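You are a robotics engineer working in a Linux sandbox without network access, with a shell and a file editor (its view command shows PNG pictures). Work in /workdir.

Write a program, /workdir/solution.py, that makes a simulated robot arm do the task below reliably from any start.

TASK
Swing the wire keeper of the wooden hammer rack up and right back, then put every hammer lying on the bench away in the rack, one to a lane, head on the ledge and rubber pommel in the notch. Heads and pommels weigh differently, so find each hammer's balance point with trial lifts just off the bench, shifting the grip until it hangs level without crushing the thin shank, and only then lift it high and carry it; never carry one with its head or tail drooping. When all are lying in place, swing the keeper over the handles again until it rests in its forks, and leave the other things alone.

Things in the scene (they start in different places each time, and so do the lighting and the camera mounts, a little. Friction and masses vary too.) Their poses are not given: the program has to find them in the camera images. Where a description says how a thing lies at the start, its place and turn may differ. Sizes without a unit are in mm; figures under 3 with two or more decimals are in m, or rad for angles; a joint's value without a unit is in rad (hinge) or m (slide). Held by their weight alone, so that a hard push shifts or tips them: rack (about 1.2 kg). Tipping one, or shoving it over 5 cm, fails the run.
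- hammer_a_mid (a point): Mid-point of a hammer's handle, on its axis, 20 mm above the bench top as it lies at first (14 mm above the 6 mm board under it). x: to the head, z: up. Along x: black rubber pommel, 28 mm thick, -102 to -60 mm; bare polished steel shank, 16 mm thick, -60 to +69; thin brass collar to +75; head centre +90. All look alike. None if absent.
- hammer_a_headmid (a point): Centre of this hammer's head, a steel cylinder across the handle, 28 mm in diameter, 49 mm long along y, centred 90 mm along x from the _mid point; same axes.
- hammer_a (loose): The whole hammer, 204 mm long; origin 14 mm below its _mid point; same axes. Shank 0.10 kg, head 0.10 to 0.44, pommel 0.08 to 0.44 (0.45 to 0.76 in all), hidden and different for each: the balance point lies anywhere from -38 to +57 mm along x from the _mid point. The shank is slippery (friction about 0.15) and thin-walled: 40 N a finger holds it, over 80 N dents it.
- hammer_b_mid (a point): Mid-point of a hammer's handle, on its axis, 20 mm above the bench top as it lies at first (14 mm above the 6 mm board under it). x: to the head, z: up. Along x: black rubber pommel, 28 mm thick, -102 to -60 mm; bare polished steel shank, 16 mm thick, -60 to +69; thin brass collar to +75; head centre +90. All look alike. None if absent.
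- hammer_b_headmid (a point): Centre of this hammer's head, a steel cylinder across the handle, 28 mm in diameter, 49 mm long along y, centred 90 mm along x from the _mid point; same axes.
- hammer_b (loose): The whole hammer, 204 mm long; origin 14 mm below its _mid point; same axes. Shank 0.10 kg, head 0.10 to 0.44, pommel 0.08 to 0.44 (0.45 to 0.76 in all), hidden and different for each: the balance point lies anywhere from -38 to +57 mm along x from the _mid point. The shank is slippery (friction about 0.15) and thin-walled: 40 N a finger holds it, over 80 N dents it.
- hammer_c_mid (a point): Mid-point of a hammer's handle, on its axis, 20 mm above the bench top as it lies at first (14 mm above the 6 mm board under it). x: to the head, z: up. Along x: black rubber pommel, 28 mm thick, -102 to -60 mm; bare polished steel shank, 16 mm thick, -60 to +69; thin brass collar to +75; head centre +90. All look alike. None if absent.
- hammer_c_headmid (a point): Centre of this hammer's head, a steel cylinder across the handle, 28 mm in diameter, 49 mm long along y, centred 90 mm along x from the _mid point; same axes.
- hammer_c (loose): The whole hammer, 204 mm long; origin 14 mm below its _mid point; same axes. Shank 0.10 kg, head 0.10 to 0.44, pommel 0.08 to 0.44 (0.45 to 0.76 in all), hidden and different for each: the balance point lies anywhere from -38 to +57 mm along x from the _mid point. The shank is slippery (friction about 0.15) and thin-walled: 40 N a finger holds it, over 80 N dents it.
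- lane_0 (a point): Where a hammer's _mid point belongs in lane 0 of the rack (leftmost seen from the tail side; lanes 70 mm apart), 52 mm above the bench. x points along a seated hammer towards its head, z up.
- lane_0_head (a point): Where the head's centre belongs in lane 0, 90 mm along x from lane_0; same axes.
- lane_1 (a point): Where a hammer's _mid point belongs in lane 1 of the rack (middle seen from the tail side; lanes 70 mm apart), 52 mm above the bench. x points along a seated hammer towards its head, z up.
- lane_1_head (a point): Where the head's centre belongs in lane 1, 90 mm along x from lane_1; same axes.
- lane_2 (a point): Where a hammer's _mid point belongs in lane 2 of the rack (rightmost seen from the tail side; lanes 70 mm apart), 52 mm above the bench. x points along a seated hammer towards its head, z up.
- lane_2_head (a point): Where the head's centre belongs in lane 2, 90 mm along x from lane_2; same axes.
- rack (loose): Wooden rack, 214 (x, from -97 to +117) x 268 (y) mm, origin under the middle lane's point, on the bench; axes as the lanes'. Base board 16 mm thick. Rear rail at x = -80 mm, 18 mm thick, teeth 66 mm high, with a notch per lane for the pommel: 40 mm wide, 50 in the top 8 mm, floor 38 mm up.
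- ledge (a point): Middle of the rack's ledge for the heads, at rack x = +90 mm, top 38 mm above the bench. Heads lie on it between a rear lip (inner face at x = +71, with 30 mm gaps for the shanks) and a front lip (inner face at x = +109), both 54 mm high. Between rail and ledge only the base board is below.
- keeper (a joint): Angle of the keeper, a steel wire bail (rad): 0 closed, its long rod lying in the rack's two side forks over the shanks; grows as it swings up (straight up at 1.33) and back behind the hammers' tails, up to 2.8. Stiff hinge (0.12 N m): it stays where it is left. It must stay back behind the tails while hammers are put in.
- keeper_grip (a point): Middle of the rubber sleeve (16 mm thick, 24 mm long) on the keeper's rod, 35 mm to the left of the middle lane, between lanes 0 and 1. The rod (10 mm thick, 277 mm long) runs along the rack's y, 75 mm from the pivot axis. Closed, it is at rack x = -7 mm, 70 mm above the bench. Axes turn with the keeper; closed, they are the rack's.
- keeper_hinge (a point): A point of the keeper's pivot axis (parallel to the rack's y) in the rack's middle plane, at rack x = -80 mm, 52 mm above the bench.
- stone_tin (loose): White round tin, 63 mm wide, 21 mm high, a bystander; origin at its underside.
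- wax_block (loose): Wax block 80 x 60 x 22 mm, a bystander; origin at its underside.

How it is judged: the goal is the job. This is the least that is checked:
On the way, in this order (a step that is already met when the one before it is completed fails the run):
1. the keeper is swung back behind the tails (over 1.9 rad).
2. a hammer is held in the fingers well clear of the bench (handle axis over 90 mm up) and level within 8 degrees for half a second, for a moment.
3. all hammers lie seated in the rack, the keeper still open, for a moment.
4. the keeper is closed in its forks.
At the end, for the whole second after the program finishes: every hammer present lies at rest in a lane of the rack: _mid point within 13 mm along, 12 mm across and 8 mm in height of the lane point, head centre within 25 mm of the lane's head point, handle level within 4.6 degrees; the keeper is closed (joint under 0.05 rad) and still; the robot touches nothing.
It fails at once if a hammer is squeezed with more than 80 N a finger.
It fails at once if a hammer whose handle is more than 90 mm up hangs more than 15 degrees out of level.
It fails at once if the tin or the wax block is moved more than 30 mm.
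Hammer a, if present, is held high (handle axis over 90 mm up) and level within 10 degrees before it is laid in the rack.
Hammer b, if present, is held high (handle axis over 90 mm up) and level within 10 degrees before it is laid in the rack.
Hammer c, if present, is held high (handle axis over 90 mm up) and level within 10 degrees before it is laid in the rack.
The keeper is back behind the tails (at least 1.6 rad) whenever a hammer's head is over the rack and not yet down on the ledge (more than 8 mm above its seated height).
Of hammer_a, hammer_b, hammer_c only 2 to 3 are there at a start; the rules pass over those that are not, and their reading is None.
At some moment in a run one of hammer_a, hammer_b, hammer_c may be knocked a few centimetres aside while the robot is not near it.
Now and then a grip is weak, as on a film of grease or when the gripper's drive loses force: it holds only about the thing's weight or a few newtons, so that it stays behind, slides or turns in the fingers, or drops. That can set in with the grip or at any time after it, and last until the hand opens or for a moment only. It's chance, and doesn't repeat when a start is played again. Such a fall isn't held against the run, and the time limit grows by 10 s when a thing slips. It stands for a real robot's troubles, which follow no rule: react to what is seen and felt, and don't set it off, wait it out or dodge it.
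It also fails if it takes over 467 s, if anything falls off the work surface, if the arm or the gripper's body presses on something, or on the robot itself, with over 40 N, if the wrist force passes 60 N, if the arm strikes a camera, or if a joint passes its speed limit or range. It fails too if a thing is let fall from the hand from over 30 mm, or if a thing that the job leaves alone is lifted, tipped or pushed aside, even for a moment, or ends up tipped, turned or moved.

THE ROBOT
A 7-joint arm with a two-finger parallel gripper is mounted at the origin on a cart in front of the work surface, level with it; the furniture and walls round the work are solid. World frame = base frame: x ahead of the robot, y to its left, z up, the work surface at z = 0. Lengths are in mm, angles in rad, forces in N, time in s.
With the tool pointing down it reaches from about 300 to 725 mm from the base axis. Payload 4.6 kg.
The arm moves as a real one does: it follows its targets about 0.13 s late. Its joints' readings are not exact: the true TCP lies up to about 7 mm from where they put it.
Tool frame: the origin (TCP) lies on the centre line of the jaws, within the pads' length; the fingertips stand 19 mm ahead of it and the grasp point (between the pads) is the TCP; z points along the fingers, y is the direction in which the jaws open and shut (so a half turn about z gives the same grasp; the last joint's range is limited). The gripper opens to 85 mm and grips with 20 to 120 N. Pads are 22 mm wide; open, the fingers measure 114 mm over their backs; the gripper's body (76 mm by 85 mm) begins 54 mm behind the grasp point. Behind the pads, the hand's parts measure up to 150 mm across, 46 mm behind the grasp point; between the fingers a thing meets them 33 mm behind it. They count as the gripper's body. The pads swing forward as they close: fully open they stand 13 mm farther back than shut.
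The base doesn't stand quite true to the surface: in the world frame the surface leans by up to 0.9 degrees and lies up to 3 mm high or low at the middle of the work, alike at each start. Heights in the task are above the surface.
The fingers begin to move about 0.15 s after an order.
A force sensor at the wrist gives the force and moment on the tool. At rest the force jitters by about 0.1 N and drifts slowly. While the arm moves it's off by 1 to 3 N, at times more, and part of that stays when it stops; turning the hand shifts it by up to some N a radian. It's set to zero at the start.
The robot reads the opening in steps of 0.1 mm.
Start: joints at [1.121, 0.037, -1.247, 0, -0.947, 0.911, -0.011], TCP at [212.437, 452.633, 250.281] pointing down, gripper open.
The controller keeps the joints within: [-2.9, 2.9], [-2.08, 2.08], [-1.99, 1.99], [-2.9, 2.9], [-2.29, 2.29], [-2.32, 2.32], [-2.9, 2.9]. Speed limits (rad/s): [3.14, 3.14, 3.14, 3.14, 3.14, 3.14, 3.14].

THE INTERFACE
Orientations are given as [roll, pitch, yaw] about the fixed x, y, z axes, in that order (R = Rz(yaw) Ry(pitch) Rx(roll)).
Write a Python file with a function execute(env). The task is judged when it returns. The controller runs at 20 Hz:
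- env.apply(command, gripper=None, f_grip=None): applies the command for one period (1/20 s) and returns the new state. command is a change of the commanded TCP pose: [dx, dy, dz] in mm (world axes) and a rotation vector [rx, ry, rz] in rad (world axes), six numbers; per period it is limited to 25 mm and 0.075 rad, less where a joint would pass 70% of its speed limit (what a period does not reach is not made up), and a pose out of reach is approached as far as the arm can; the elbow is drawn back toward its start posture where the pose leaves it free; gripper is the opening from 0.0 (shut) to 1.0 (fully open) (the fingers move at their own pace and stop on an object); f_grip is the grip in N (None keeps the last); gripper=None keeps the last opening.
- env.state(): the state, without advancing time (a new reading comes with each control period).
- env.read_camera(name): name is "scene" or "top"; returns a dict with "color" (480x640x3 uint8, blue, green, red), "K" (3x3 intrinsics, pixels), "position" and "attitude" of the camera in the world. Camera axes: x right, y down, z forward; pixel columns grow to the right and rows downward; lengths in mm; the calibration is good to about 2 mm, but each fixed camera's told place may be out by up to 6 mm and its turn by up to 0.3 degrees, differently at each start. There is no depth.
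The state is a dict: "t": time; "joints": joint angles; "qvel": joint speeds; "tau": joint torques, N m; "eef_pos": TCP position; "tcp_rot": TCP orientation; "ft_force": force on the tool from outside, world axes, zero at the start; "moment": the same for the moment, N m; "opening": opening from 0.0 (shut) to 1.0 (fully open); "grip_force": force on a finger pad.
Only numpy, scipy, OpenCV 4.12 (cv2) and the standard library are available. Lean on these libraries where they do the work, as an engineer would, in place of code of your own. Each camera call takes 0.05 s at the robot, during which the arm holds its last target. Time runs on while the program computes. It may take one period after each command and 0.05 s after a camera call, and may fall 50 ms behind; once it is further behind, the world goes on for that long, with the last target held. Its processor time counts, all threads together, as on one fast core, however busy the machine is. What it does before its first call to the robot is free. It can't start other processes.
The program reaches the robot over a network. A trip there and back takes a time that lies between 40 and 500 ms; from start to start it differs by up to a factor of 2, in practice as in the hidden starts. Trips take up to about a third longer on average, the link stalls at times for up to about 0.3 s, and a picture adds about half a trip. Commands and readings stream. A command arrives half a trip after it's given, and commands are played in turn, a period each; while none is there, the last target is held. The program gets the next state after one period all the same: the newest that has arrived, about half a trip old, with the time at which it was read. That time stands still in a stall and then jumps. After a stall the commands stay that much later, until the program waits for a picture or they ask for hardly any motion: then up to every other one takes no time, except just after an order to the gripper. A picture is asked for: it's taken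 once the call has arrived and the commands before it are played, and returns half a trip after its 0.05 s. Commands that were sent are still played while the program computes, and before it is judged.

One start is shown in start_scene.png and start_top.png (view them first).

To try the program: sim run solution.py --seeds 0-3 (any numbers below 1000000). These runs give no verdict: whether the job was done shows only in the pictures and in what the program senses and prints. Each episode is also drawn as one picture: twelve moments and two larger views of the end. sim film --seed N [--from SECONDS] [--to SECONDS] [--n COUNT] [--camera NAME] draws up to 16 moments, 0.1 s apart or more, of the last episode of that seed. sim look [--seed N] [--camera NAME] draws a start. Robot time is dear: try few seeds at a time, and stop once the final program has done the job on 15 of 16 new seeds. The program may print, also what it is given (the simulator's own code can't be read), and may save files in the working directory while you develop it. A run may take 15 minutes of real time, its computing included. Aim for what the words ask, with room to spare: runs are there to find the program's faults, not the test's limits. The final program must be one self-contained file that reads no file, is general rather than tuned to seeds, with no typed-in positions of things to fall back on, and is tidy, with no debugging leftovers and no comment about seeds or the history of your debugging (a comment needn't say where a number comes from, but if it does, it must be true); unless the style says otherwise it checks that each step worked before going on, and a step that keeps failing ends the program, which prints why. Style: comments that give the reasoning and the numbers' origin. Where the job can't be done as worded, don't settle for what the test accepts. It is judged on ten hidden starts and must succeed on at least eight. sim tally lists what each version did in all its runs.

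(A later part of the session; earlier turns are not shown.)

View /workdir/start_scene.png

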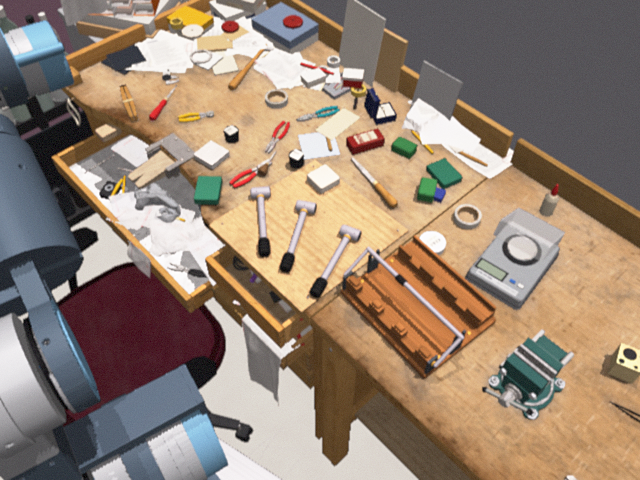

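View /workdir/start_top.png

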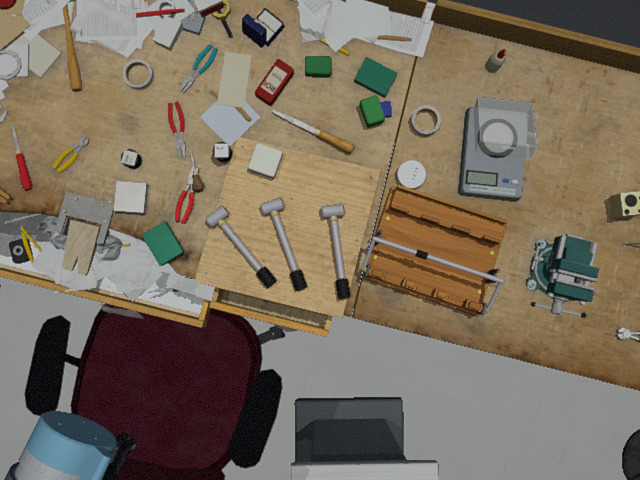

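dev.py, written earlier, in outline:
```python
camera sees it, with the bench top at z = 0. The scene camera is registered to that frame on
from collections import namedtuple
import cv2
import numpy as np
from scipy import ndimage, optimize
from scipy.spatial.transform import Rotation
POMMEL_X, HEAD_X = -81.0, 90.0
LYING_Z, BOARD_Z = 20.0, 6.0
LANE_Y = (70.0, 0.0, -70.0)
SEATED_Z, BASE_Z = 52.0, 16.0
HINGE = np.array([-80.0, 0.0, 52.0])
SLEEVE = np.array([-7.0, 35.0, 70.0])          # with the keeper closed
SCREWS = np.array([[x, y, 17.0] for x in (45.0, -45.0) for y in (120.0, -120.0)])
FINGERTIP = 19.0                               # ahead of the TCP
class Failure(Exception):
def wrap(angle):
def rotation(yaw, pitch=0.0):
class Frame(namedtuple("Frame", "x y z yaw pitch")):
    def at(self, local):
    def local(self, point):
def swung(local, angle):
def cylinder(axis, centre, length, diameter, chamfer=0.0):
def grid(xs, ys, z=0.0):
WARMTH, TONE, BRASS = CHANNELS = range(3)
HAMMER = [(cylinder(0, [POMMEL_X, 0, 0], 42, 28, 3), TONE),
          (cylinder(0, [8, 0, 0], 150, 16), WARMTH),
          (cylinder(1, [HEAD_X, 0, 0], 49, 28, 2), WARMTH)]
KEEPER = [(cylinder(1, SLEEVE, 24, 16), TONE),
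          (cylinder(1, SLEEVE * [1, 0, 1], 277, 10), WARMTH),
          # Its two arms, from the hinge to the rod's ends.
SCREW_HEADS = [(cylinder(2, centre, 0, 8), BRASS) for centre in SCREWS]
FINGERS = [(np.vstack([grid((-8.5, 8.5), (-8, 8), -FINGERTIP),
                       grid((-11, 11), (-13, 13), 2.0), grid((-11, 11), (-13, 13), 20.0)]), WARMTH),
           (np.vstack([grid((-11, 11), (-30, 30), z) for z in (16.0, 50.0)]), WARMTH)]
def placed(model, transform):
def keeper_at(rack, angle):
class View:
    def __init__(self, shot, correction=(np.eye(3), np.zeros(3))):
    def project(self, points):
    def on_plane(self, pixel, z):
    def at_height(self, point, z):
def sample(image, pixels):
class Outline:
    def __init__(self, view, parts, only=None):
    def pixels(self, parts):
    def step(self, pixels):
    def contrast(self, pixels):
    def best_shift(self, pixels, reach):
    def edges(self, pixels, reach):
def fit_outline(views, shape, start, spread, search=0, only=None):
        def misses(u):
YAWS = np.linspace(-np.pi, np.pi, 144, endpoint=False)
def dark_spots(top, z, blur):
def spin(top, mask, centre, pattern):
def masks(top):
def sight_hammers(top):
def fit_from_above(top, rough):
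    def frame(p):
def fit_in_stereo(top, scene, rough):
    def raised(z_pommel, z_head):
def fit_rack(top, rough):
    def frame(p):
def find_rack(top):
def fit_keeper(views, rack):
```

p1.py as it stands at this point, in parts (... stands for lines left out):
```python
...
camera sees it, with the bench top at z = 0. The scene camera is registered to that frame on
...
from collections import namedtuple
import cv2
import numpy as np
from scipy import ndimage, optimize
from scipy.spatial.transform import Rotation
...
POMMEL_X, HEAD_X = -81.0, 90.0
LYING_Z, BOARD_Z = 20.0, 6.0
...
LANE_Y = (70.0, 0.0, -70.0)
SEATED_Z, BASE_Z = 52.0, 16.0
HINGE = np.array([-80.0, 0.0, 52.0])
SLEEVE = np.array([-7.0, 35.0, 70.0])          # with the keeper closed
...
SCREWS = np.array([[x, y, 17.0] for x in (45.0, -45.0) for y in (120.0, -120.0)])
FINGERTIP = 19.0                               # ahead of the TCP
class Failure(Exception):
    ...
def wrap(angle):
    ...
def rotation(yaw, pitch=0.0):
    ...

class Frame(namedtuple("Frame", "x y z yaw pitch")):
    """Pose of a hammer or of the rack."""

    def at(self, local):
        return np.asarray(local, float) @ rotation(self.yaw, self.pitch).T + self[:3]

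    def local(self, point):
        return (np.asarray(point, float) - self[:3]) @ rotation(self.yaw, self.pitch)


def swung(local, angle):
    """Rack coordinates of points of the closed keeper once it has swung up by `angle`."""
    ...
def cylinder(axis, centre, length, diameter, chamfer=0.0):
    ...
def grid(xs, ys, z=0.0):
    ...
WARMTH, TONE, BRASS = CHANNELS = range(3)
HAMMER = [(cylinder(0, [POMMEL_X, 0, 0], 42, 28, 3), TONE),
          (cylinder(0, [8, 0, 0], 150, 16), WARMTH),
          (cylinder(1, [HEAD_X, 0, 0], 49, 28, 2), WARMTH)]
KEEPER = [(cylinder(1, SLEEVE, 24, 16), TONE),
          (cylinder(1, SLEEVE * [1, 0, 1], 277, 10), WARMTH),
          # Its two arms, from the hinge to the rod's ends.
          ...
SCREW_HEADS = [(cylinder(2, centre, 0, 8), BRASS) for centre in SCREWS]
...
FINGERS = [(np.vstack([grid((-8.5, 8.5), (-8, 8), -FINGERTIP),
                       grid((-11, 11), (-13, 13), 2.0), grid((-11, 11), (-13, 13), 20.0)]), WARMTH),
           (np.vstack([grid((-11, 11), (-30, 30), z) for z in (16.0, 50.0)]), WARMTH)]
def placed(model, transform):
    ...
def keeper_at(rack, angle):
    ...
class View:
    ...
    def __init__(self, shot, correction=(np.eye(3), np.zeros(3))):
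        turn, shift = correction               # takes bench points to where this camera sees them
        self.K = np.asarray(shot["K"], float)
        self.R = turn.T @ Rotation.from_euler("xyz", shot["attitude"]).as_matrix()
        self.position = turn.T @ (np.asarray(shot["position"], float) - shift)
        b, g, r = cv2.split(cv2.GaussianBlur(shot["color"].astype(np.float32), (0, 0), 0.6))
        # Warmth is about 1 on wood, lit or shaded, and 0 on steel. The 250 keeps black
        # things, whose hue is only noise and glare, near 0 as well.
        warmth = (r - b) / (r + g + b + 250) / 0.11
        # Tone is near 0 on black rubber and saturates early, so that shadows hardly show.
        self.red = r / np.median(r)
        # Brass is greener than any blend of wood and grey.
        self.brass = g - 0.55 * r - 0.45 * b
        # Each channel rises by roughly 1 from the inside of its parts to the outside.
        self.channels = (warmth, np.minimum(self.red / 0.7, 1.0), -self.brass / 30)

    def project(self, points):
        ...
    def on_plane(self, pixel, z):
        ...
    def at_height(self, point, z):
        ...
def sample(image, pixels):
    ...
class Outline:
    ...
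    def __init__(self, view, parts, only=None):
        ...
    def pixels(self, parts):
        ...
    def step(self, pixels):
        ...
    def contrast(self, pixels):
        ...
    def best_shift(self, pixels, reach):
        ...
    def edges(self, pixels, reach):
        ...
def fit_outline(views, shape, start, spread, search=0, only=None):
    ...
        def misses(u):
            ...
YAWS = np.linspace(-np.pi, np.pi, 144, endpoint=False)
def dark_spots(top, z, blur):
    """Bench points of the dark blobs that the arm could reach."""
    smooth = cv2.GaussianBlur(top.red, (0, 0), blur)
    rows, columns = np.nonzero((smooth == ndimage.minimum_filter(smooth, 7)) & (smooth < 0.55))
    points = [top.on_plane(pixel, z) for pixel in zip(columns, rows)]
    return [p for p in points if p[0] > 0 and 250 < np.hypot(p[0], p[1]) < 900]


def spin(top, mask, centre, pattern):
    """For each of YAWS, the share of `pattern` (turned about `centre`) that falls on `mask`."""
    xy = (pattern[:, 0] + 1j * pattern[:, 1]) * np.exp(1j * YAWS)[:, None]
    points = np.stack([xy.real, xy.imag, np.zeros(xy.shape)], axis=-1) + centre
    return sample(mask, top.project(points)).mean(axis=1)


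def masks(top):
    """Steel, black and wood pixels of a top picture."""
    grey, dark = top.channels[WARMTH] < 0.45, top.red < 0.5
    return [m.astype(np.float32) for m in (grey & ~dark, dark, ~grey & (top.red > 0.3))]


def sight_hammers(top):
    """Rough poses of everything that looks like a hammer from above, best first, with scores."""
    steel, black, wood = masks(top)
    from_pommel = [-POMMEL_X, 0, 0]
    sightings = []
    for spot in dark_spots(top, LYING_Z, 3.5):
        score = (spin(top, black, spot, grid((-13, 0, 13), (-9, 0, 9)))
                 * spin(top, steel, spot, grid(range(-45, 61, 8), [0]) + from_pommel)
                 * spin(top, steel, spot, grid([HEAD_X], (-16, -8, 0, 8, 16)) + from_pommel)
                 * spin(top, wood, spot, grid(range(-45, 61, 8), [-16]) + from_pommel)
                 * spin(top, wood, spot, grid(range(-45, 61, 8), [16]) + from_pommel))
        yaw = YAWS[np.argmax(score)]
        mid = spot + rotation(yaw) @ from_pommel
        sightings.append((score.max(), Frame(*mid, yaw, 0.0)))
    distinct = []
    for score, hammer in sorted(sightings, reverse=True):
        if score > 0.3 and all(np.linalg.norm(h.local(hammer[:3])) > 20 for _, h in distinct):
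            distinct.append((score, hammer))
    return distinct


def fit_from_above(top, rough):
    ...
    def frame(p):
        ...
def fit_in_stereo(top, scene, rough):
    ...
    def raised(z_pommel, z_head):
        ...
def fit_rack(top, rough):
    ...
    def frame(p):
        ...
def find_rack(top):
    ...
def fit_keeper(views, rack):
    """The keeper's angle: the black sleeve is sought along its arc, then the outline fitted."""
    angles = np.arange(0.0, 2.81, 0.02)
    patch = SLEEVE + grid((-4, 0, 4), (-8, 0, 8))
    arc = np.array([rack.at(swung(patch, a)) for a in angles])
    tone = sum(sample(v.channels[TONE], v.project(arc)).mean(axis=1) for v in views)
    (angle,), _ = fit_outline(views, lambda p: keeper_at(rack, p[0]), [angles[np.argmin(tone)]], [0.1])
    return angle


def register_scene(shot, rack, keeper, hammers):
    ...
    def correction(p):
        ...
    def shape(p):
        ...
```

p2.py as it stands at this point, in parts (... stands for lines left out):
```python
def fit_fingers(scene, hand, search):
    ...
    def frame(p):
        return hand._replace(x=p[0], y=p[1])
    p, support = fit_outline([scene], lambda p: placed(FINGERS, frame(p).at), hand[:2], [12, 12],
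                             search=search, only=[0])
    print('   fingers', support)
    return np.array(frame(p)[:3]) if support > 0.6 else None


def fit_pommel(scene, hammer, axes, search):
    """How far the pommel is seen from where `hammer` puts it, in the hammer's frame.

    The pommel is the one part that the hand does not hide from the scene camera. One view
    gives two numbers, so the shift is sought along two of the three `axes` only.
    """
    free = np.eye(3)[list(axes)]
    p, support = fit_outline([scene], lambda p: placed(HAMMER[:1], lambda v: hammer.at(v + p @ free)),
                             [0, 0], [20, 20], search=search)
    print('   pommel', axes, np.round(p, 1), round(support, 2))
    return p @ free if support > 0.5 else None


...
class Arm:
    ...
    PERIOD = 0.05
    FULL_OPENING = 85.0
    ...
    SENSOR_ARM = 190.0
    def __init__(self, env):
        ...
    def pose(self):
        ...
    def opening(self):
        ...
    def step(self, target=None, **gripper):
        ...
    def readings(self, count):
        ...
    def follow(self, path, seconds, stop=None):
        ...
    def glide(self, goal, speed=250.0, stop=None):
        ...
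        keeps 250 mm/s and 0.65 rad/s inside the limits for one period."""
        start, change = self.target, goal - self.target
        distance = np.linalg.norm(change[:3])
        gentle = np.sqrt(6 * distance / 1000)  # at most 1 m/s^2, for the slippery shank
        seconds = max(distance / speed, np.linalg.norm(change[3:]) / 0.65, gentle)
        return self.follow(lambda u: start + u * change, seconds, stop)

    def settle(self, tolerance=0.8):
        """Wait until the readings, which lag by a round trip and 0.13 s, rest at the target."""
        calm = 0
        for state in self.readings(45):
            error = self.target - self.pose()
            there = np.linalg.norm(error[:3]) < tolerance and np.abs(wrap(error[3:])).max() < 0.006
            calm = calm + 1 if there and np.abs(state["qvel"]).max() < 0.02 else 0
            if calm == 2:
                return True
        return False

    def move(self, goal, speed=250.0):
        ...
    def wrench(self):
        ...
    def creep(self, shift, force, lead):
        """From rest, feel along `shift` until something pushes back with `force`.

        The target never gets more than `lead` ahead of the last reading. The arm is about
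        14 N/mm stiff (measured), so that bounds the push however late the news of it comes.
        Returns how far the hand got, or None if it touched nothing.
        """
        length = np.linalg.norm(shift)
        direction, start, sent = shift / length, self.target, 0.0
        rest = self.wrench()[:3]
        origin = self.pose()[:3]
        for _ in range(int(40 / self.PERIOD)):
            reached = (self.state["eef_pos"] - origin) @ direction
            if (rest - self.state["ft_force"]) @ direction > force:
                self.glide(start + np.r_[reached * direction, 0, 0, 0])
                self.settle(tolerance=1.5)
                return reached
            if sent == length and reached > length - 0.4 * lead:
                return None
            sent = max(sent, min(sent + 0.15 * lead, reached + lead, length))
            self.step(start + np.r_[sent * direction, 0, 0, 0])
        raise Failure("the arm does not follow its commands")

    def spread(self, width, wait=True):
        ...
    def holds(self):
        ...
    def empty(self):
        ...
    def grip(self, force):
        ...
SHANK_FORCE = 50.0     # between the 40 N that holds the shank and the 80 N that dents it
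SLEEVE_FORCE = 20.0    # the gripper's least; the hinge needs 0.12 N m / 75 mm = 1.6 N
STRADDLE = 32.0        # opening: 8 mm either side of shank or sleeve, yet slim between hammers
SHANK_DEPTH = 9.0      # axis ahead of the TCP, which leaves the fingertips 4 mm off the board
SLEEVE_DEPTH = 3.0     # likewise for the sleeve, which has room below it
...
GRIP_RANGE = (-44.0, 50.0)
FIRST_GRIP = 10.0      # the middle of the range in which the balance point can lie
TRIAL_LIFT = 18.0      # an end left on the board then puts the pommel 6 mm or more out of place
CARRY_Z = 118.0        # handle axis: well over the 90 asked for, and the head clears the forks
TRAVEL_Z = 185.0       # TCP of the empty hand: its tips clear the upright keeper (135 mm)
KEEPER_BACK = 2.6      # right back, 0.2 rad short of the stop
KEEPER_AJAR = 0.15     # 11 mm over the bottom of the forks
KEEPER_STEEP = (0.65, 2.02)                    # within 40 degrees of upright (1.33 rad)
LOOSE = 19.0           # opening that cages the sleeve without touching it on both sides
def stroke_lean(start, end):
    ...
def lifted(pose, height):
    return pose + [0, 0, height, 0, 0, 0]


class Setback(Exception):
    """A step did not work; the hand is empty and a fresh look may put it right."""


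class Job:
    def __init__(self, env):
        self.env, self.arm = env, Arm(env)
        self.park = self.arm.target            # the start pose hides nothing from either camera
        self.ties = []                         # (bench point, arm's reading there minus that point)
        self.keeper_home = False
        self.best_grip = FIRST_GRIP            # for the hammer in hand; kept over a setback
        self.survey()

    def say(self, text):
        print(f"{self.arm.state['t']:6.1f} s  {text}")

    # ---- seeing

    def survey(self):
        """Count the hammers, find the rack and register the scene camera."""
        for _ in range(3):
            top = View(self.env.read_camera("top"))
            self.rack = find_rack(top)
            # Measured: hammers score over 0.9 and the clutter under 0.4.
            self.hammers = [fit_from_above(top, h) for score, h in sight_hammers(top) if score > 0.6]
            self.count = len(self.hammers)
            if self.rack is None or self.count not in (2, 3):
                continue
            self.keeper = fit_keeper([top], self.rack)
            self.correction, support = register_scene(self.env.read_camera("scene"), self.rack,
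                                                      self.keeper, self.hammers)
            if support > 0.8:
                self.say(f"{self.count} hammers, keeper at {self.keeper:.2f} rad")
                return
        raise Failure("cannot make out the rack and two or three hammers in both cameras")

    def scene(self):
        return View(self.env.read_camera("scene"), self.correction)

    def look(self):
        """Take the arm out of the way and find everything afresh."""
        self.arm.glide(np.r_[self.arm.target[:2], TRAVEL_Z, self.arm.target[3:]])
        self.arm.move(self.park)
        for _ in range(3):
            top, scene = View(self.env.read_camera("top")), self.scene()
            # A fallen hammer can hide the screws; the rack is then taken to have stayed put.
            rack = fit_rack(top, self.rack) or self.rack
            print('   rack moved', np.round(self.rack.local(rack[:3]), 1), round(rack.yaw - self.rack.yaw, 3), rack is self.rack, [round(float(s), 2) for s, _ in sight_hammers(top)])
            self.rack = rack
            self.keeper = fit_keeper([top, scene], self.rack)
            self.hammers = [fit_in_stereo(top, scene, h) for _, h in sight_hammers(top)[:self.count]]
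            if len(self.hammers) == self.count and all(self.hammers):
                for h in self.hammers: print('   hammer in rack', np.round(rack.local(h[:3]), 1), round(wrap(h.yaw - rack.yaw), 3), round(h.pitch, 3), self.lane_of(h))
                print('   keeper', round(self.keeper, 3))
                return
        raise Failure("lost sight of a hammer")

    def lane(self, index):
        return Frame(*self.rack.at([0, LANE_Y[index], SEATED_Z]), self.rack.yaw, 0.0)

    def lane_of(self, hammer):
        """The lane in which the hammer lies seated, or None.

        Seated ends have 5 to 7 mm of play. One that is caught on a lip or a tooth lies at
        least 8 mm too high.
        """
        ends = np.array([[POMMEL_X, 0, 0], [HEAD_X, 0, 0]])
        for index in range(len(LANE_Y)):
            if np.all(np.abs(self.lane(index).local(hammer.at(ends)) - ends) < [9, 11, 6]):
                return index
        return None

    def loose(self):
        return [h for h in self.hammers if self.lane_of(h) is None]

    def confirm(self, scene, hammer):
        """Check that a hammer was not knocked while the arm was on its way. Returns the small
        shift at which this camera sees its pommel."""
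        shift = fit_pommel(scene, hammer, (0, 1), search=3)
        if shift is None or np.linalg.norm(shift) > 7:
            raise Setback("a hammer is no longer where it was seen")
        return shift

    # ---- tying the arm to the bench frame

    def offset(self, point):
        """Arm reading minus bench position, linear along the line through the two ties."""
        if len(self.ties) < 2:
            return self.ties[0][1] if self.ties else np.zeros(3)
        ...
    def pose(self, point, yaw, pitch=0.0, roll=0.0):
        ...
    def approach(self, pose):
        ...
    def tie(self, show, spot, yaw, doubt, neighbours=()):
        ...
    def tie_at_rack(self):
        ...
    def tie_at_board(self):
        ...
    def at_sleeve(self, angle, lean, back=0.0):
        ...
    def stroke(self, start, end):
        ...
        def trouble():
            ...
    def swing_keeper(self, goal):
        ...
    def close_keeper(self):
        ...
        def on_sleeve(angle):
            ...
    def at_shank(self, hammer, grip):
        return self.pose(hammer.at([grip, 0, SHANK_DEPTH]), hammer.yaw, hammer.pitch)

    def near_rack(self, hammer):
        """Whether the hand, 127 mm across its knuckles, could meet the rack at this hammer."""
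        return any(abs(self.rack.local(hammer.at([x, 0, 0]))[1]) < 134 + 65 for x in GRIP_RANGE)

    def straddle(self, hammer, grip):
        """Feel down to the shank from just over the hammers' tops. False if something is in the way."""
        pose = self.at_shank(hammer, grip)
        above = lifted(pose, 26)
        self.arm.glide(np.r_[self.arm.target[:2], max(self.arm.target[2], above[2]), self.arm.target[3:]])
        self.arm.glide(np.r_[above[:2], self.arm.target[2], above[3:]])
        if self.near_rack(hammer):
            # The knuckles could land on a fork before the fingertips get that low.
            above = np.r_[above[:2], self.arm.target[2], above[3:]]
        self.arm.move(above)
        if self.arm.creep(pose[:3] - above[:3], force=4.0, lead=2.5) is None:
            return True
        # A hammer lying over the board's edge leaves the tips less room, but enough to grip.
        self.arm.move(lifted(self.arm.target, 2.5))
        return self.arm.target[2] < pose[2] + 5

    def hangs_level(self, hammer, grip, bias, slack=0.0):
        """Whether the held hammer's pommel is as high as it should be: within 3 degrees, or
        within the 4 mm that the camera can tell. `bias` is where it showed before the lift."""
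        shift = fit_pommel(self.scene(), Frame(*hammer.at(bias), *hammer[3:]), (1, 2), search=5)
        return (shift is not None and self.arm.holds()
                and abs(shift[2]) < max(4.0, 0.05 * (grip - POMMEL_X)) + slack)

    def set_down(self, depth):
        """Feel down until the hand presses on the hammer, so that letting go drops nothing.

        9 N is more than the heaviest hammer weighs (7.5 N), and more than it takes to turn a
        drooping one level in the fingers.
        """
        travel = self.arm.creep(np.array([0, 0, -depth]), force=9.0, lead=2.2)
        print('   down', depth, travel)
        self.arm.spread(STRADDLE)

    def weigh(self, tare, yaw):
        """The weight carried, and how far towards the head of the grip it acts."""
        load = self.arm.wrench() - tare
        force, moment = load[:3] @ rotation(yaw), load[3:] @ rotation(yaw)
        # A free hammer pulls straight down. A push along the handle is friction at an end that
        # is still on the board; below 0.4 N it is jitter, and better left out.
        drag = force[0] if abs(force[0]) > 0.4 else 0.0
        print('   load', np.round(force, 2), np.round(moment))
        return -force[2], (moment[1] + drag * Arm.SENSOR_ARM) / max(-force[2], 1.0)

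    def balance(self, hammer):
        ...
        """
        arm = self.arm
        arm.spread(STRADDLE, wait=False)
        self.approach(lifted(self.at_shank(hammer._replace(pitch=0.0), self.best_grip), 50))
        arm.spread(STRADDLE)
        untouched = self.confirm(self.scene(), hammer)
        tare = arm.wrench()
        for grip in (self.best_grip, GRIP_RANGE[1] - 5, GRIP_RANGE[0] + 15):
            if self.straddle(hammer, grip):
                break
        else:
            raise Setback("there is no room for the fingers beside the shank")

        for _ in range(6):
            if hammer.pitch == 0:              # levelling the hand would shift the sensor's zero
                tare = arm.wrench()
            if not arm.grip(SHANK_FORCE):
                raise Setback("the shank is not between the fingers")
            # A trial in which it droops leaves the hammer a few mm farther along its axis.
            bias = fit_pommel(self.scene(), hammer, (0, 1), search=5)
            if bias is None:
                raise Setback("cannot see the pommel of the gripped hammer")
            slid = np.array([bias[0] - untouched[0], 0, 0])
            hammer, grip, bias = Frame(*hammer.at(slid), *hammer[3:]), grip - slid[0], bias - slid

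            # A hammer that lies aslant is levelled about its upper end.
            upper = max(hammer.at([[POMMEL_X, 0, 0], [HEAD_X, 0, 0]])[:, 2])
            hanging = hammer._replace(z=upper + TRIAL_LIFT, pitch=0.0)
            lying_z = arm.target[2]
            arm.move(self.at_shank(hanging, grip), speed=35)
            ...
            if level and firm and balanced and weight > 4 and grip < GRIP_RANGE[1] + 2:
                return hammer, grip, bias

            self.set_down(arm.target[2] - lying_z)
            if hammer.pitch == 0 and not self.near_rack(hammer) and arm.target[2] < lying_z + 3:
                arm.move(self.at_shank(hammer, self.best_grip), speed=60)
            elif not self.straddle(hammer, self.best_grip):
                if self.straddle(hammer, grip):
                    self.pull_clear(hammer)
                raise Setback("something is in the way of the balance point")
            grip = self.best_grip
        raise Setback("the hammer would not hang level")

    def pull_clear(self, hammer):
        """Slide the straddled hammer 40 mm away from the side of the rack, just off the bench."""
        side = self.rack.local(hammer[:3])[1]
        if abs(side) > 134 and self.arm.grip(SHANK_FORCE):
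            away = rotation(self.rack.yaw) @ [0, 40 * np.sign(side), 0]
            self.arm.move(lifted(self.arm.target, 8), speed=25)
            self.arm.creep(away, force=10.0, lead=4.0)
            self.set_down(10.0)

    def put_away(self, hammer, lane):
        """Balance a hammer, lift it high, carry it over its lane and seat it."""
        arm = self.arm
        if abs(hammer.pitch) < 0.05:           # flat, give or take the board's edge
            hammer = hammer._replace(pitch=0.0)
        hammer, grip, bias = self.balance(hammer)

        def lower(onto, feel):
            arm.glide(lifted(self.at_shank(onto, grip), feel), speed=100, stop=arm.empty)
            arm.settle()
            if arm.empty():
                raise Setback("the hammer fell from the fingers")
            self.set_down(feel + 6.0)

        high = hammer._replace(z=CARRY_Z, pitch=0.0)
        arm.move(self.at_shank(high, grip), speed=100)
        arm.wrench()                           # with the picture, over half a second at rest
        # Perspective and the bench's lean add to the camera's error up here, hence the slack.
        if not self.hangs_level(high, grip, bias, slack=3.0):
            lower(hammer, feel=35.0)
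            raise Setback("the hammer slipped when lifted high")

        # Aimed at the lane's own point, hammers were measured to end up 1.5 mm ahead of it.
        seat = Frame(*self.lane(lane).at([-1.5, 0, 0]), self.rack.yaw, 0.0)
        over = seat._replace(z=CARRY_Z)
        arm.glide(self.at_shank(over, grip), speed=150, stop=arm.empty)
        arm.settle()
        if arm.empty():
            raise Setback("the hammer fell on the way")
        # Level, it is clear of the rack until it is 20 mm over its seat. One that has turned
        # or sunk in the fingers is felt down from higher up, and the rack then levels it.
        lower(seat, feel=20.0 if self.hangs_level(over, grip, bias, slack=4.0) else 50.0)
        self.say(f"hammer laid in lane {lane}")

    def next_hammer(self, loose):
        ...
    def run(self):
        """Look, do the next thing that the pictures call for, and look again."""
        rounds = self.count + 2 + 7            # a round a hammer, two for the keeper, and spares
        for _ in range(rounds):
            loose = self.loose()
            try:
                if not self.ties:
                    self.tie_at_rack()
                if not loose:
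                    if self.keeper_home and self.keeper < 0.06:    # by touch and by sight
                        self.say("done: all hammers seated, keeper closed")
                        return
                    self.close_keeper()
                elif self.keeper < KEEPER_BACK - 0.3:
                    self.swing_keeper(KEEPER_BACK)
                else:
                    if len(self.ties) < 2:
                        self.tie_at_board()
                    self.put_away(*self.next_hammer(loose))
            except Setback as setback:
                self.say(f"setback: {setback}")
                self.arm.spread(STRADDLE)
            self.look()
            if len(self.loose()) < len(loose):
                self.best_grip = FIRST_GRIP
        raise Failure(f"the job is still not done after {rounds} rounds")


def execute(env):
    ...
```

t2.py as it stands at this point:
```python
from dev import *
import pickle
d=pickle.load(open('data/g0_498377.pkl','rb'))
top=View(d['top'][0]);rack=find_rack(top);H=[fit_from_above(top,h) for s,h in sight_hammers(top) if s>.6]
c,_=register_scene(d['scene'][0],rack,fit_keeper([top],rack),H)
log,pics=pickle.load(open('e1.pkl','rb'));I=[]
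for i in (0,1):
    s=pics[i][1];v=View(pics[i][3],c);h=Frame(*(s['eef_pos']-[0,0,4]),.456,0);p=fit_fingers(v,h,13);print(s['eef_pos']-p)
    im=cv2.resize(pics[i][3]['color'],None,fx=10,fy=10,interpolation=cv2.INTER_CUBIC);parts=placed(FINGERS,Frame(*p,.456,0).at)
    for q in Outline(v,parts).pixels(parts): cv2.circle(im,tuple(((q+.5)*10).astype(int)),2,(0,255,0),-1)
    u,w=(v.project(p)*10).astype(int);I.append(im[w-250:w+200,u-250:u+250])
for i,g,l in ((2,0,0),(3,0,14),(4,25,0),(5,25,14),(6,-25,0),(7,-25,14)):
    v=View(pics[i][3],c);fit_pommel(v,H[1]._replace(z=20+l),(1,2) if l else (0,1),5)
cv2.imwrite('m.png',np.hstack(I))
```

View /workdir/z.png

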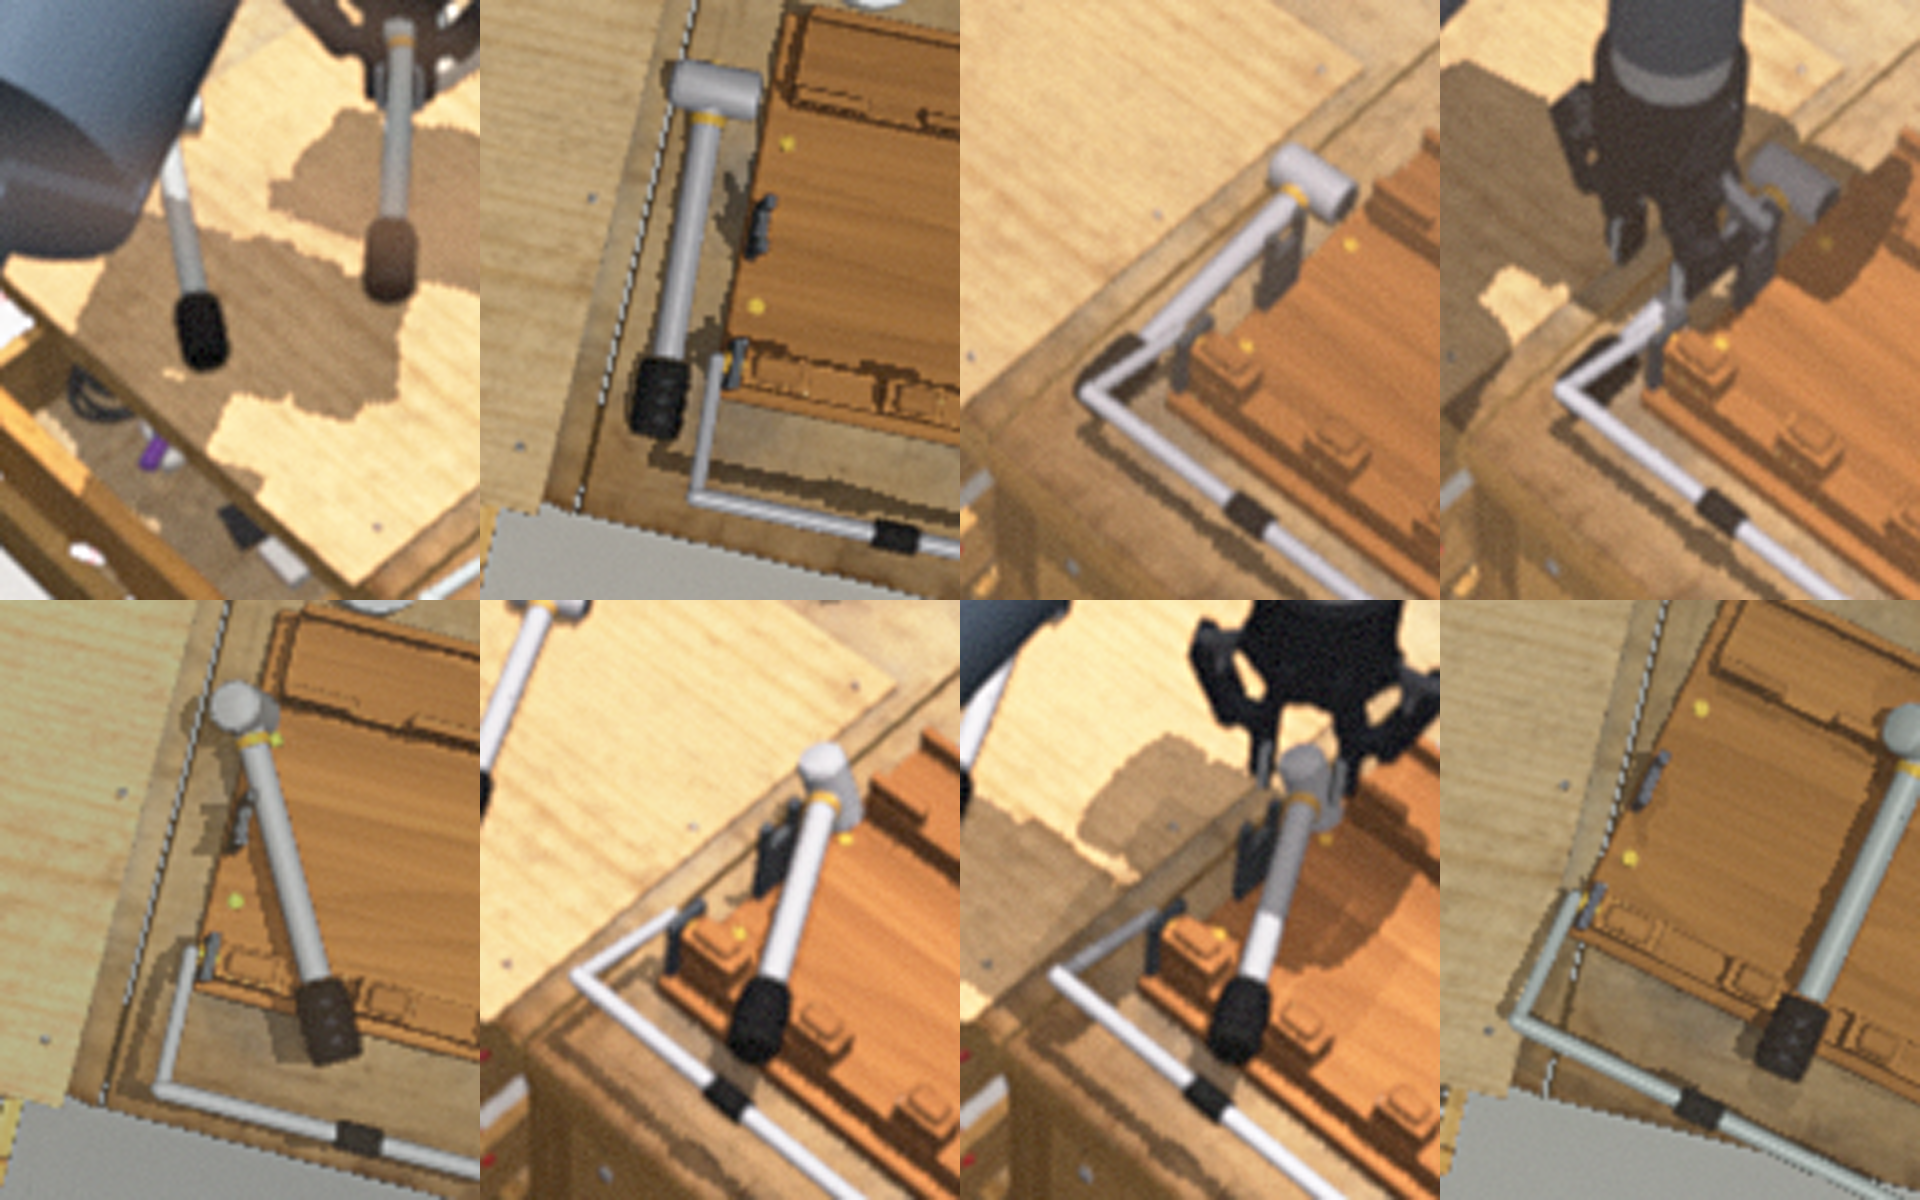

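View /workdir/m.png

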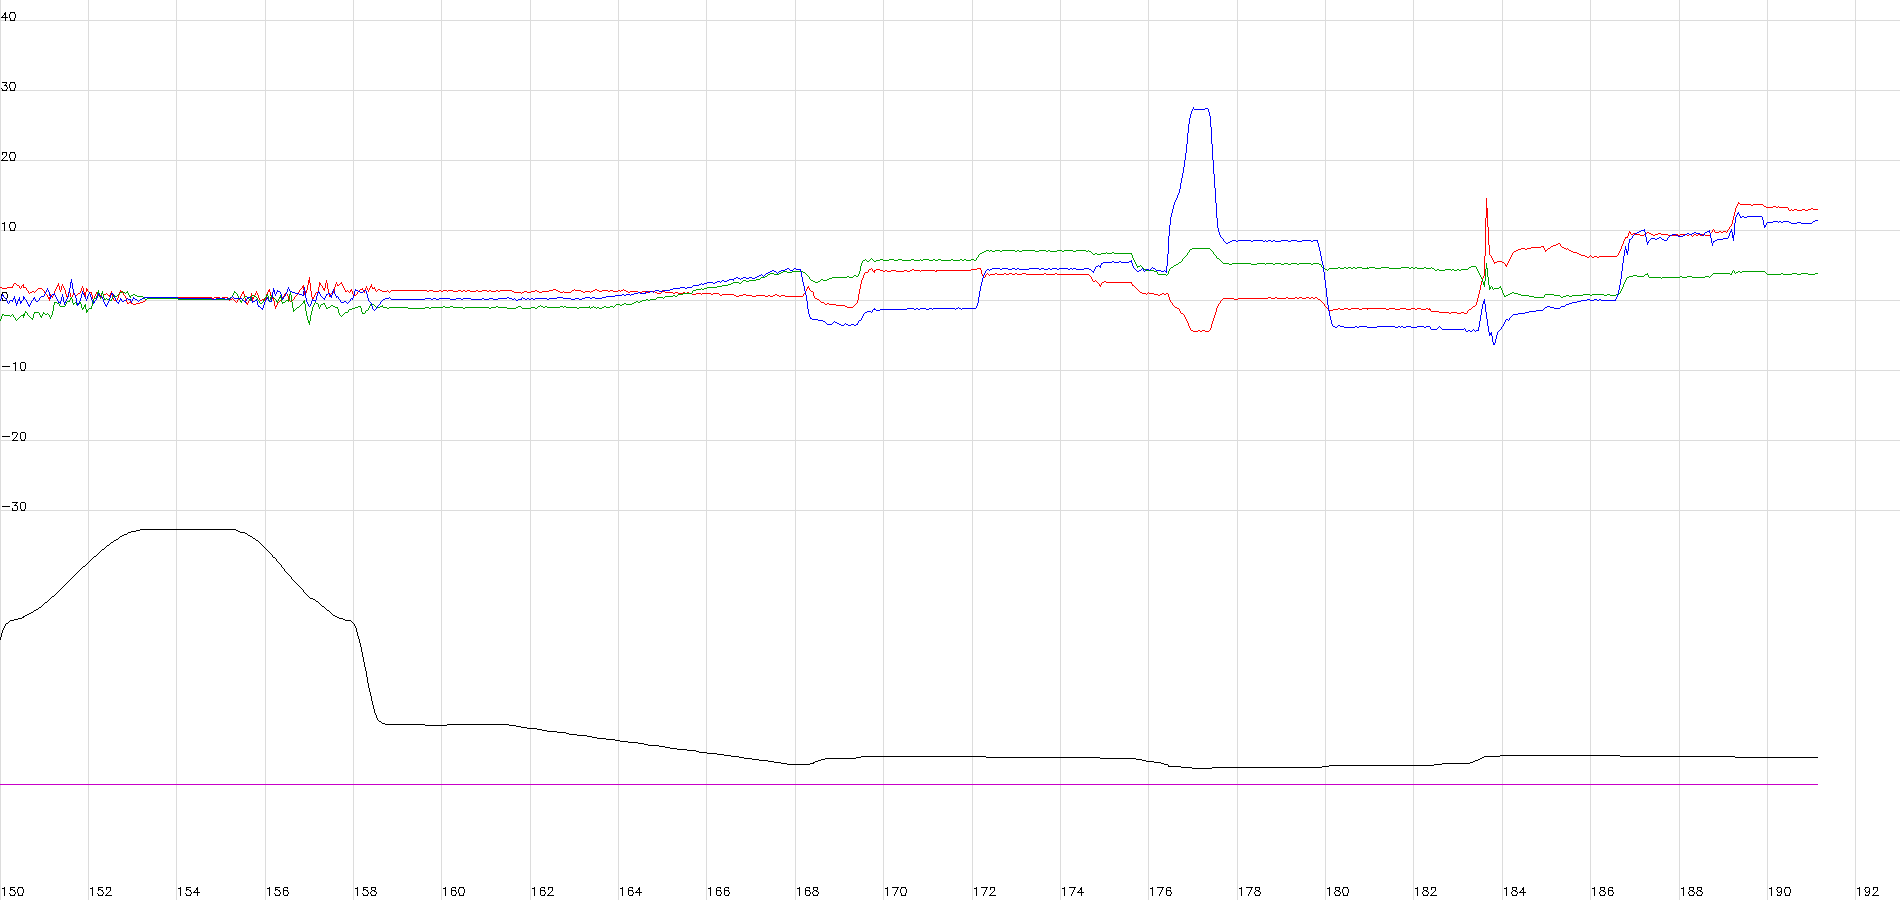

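```bash
cd /workdir; python3 - <<'E'
def sub(s,a,b):
    assert s.count(a)==1,a
    return s.replace(a,b)
s=open('p1.py').read()
s=sub(s,'''        # Tone is near 0 on black rubber and saturates early, so that shadows hardly show.
        self.red = r / np.median(r)
''','''        # Tone is brightness above the darkest thing nearby, since a smear on the lens can turn
        # black rubber mid-brown. It saturates early, so that shadows hardly show.
        self.red = r / np.median(r)
        darkest = cv2.GaussianBlur(cv2.erode(self.red, np.ones((21, 21))), (0, 0), 3)
        tone = np.minimum(self.red - darkest, 0.4) / 0.55
''')
s=sub(s,"(warmth, np.minimum(self.red / 0.7, 1.0), -self","(warmth, tone, -self")
s=sub(s,"(smooth < 0.55)","(smooth < 0.8)")
a=s.index("def masks");b=s.index("def sight_hammers")
s=s[:a]+'''def masks(top):
    """Steel, black and wood pixels of a top picture. Under a smear on the lens only the contrast
    with the surroundings is left, taken over 19 px, which is wider than any part of a hammer."""
    def around(image):
        return cv2.morphologyEx(image, cv2.MORPH_CLOSE, np.ones((19, 19)))
    warmth = top.channels[WARMTH]
    grey = (warmth < 0.45) | (warmth < np.minimum(around(warmth) - 0.35, 0.8))
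    black = top.red < np.clip(0.72 * around(top.red), 0.5, 0.8)
    return [m.astype(np.float32) for m in (grey & (top.red > 0.5), black, ~grey & (top.red > 0.3))]


'''+s[b:]
a=s.index("    patch = SLEEVE");b=s.index("    return angle")
s=s[:a]+'''
    def brightness(ys):
        arc = np.array([rack.at(swung(SLEEVE + grid((-3, 0, 3), ys), a)) for a in angles])
        return sum(sample(v.red, v.project(arc)).mean(axis=1) for v in views)

    rough = angles[np.argmax(brightness((-19, 19)) - 2 * brightness((-7, 0, 7)))]
    (angle,), _ = fit_outline(views, lambda p: keeper_at(rack, p[0]), [rough], [0.1])
'''+s[b:]
open('p1.py','w').write(s)

s=open('p2.py').read()
s=sub(s,"tolerance=0.8","tolerance=1.0")
s=sub(s,"if support > 0.8:","if support > 0.6:                  # measured: 0.9 when it has locked on")
a=s.index("        Seated ends have");b=s.index("    def loose")
s=s[:a]+'''        Seated ends have 5 to 7 mm of play. A pommel caught on a tooth lies at least 10 mm too
        high and a head on a lip 16 mm; a head that stands on end between the lips, as it may
        after a fall, lies 10.5 mm high and is on the ledge all the same.
        """
        ends = np.array([[POMMEL_X, 0, 0], [HEAD_X, 0, 0]])
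        for index in range(len(LANE_Y)):
            error = np.abs(self.lane(index).local(hammer.at(ends)) - ends)
            if np.all(error < [[9, 11, 5], [7, 11, 13]]):
                return index
        return None

'''+s[b:]
a=s.index("    def confirm");b=s.index("    # ---- tying")
s=s[:a]+'''    def pommel(self, scene, hammer, axes):
        """The pommel's shift from where `hammer` puts it, or None if it cannot be made out.

        The first miss is taken to mean that the hammer has moved. If it is missed again after a
        fresh look, something hides it, and the forces and the fingers' opening have to do.
        """
        shift = fit_pommel(scene, hammer, axes)
        if shift is None and self.pommel_missed:
            return np.zeros(3)
        self.pommel_missed |= shift is None
        return shift

    def confirm(self, scene, hammer):
        """Check that a hammer was not knocked while the arm was on its way. Returns the small
        shift at which this camera sees its pommel."""
        shift = self.pommel(scene, hammer, (0, 1))
        if shift is None or np.linalg.norm(shift) > 7:
            raise Setback("a hammer is not where it was seen")
        return shift

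'''+s[b:]
s=sub(s,"def fit_pommel(scene, hammer, axes, search):","def fit_pommel(scene, hammer, axes):")
s=sub(s,"[0, 0], [20, 20], search=search)","[0, 0], [20, 20], search=6)")
s=sub(s,"fit_pommel(self.scene(), Frame(*hammer.at(bias), *hammer[3:]), (1, 2), search=5)","self.pommel(self.scene(), hammer.moved(bias), (1, 2))")
s=sub(s,"bias = fit_pommel(self.scene(), hammer, (0, 1), search=5)","bias = self.pommel(self.scene(), hammer, (0, 1))")
s=sub(s,"Frame(*hammer.at(slid), *hammer[3:])","hammer.moved(slid)")
s=sub(s,"Frame(*self.lane(lane).at([-1.5, 0, 0]), self.rack.yaw, 0.0)","self.lane(lane).moved([-1.5, 0, 0])")
s=sub(s,'''        self.best_grip = FIRST_GRIP            # for the hammer in hand; kept over a setback
''','''        # What is known of the hammer being put away; kept over a setback.
        self.best_grip, self.pommel_missed = FIRST_GRIP, False
''')
s=sub(s,'''                self.best_grip = FIRST_GRIP
''','''                self.best_grip, self.pommel_missed = FIRST_GRIP, False
''')
a=s.index("    def straddle");b=s.index("    def hangs_level")
s=s[:a]+'''    def straddle(self, hammer, grip):
        """Feel down to the shank. If something is in the way, back out and return False."""
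        arm, pose = self.arm, self.at_shank(hammer, grip)
        # 26 mm up, the tips clear the other hammers; 50 mm up, the knuckles clear the forks.
        above = lifted(pose, 50 if self.near_rack(hammer) else 26)
        z = max(arm.target[2], above[2])
        arm.glide(np.r_[arm.target[:2], z, arm.target[3:]])
        arm.glide(np.r_[above[:2], z, above[3:]])
        arm.move(above)
        if arm.creep(pose[:3] - above[:3], force=4.0, lead=2.5) is None:
            return True
        # A hammer lying over the board's edge leaves the tips less room, but enough to grip.
        nearly = arm.target[2] < pose[2] + 3
        arm.move(lifted(arm.target, 2.5) if nearly else above)
        return nearly

    def make_room(self, hammer):
        """Grip the shank wherever the fingers fit and draw it 35 mm away from the nearest
        obstacle: a fork, a hinge post or another hammer. It stays just off what it lies on."""
        obstacles = [self.rack.at(grid((SLEEVE[0], HINGE[0]), (-134, 134)))]
        obstacles += [h.at(grid(range(-90, 91, 20), [0])) for h in self.hammers
                      if np.linalg.norm(h.local(hammer[:3])) > 15]
        obstacles = hammer._replace(pitch=0.0).local(np.vstack(obstacles))[:, :2]

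        def gaps(grip):
            return np.linalg.norm(obstacles - [grip, 0], axis=1)

        side = -np.sign(obstacles[np.argmin(gaps(self.best_grip)), 1])
        for grip in sorted((-30.0, -5.0, 20.0, 45.0), key=lambda g: -gaps(g).min())[:3]:
            if self.straddle(hammer, grip) and self.arm.grip(SHANK_FORCE):
                self.arm.creep(np.array([0, 0, 12.0]), force=15.0, lead=2.5)
                self.arm.creep(rotation(hammer.yaw) @ [0, 35 * side, 0], force=6.0, lead=3.0)
                self.set_down(40.0)
                break
            self.arm.spread(STRADDLE)
        raise Setback("something was in the way of the balance point")

'''+s[b:]
a=s.index("    def pull_clear");b=s.index("    def put_away")
s=s[:a]+s[b:]
a=s.index("        for grip in (self.best_grip, GRIP");b=s.index("        for _ in range(6):")
s=s[:a]+'''        grip = self.best_grip
        if not self.straddle(hammer, grip):
            self.make_room(hammer)

'''+s[b:]
s=sub(s,'''                if self.straddle(hammer, grip):
                    self.pull_clear(hammer)
                raise Setback("something is in the way of the balance point")
''','''                self.make_room(hammer)
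''')
s=sub(s,'''        for _ in range(int(40 / self.PERIOD)):''','''        for _ in range(int(40 / self.PERIOD)):''')
open('p2.py','w').write(s)
s=open('p1.py').read()
s=sub(s,'''    def local(self, point):''','''    def moved(self, local):
        return Frame(*self.at(local), self.yaw, self.pitch)

    def local(self, point):''')
open('p1.py','w').write(s)
E
cat p1.py p2.py hook.py > dev.py
mkdir -p looks; for i in $(seq 100 149); do p=$(sim look --seed $i --camera top | awk '{print $2}'); mv $p looks/t$i.png; done
cat > t9.py <<'E'
import dev,pickle,glob,time
from dev import *
dev.print=lambda *a:None
np.set_printoptions(precision=2,suppress=True,linewidth=200)
ref=pickle.load(open('data/g0_498377.pkl','rb'))['top'][0]
def test(name,im):
    t=time.process_time();top=View(dict(ref,color=im));S=[round(float(s),2) for s,_ in sight_hammers(top)];r=find_rack(top)
    bad=r is None or any(.45<s<.85 for s in S) or sum(s>.6 for s in S) not in (2,3)
    return bad,(name,S,r and round(float(fit_keeper([top],r)),2),round(time.process_time()-t,2))
n=0
for f in sorted(glob.glob('looks/*')):
    bad,o=test(f,cv2.imread(f))
    if bad or n<3: print(o)
    n+=1
print('veil')
rng=np.random.default_rng(0);Y,X=np.mgrid[:480,:640]
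for f in sorted(glob.glob('looks/*'))[:30]:
    im=cv2.imread(f).astype('f4');c=rng.uniform([230,200],[470,300]);a=(.55*np.exp(-((X-c[0])**2+(Y-c[1])**2)/2/35**2))[...,None]
    bad,o=test(f,(im*(1-a)+a*cv2.GaussianBlur(im,(0,0),18)).astype('u1'))
    if bad: print(o)
log,pics=pickle.load(open('data/r479124.pkl','rb'))
top=View(pics[0][2]);rack=find_rack(top);H=[fit_from_above(top,h) for s,h in sight_hammers(top) if s>.6]
c,su=register_scene(pics[1][2],rack,fit_keeper([top],rack),H);dev.print=print
s,x=min([(s,x) for n,s,x in pics if n=='scene' and s],key=lambda p:abs(p[0]['t']-102));fit_pommel(View(x,c),min(H,key=lambda h:h.y)._replace(z=118),(1,2))
dev.print=lambda *a:None
for f in sorted(glob.glob('data/r*')):
    log,pics=pickle.load(open(f,'rb'))
    top=View(pics[0][2]);rack=find_rack(top);H=[fit_from_above(top,h) for s,h in sight_hammers(top) if s>.6];q=fit_keeper([top],rack)
    c,su=register_scene(pics[1][2],rack,q,H);T=[i for i,p in enumerate(pics) if p[0]=='top'];o=[]
    for i in (T[1],T[-1]):
        t,s=View(pics[i][2]),View(pics[i+1][2],c);r=fit_rack(t,rack) or rack;S=sight_hammers(t)
        o+=[round(float(fit_keeper([t,s],r)),3),[round(float(a),2) for a,_ in S[:4]]]
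    print(f,round(su,2),round(q,2),*o,np.array([fit_in_stereo(t,s,h).z for _,h in S[:len(H)]]))
E
OMP_NUM_THREADS=1 python3 t9.py
```

```text
('looks/t100.png', [1.0, 1.0], 0.23, 0.34)
('looks/t101.png', [1.0, 1.0, 1.0, 0.3], None, 0.41)
('looks/t102.png', [1.0, 1.0, 1.0], 0.33, 0.35)
('looks/t112.png', [1.0, 1.0, 0.49], 0.16, 0.36)
('looks/t113.png', [1.0, 1.0], None, 0.3)
('looks/t121.png', [1.0, 1.0, 1.0, 0.48], None, 0.36)
('looks/t129.png', [1.0, 1.0, 1.0, 0.63, 0.55], 0.21, 0.56)
('looks/t141.png', [1.0, 1.0, 0.62, 0.58, 0.5, 0.36], 0.2, 0.55)
('looks/t145.png', [1.0, 1.0, 1.0, 0.49], 0.12, 0.39)
('looks/t146.png', [1.0, 1.0, 0.44, 0.4, 0.31], None, 0.36)
veil
('looks/t101.png', [1.0, 1.0, 1.0, 0.3], None, 0.48)
('looks/t112.png', [1.0, 1.0, 0.49], 0.16, 0.36)
('looks/t113.png', [1.0, 1.0], None, 0.28)
('looks/t121.png', [1.0, 1.0, 1.0, 0.47], None, 0.29)
('looks/t129.png', [1.0, 1.0, 1.0, 0.7, 0.56], 0.21, 0.41)
   pommel (1, 2) [-11.5 -28.1] 0.29
data/r472188.pkl 0.92 0.36 2.589 [1.0, 1.0, 0.3] 0.001 [0.86, 0.75, 0.33] [52.86 52.36]
data/r473507.pkl 0.94 0.41 2.585 [1.0, 1.0] 0.001 [0.86, 0.85] [50.93 51.22]
data/r474561.pkl 0.92 0.27 2.597 [1.0, 0.97, 0.96, 0.37] 0.01 [0.86, 0.86, 0.85, 0.3] [51.42 52.38 50.96]
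data/r474569.pkl 0.93 0.23 2.601 [1.0, 1.0, 0.36] 2.6 [1.0, 0.67, 0.33] [20.16 14.  ]
data/r475741.pkl 0.89 0.39 2.584 [1.0, 1.0, 0.36, 0.34] 0.003 [0.76, 0.75] [52.42 52.98]
data/r478339.pkl 0.9 0.27 2.59 [1.0, 1.0, 0.46, 0.37] 2.652 [1.0, 0.84, 0.58, 0.44] [19.77 47.91]
data/r479124.pkl 0.92 0.31 2.588 [1.0, 1.0, 0.64] 2.588 [1.0, 1.0, 0.64] [20.41 20.06]
data/r482333.pkl 0.94 0.12 2.572 [1.0, 1.0, 0.33] 0.013 [0.83, 0.79, 0.32] [51.06 51.24]
data/r484203.pkl 0.92 0.36 2.585 [1.0, 1.0, 0.55, 0.31] 0.084 [0.85, 0.76] [52.49 52.57]
data/r487138.pkl 0.92 0.23 2.597 [1.0, 1.0, 0.42] 0.009 [0.86, 0.79, 0.45] [52.6  52.03]
data/r498194.pkl 0.92 0.26 2.631 [1.0, 1.0, 1.0, 0.46] 0.013 [0.86, 0.81, 0.78] [51.98 52.74 51.86]
data/r498502.pkl 0.89 0.39 2.6 [1.0, 1.0, 1.0, 0.41] 0.007 [0.82, 0.78, 0.74] [52.66 53.47 53.86]
data/r499499.pkl 0.91 0.34 2.614 [1.0, 1.0] 0.074 [0.83, 0.77, 0.32] [51.26 51.03]
data/r499544.pkl 0.92 0.36 2.59 [1.0, 1.0, 0.55] 0.013 [0.82, 0.81] [50.79 51.72]
data/r500415.pkl 0.93 0.17 2.595 [1.0, 0.93, 0.34] 0.091 [0.82, 0.78, 0.38] [53.14 52.16]
```

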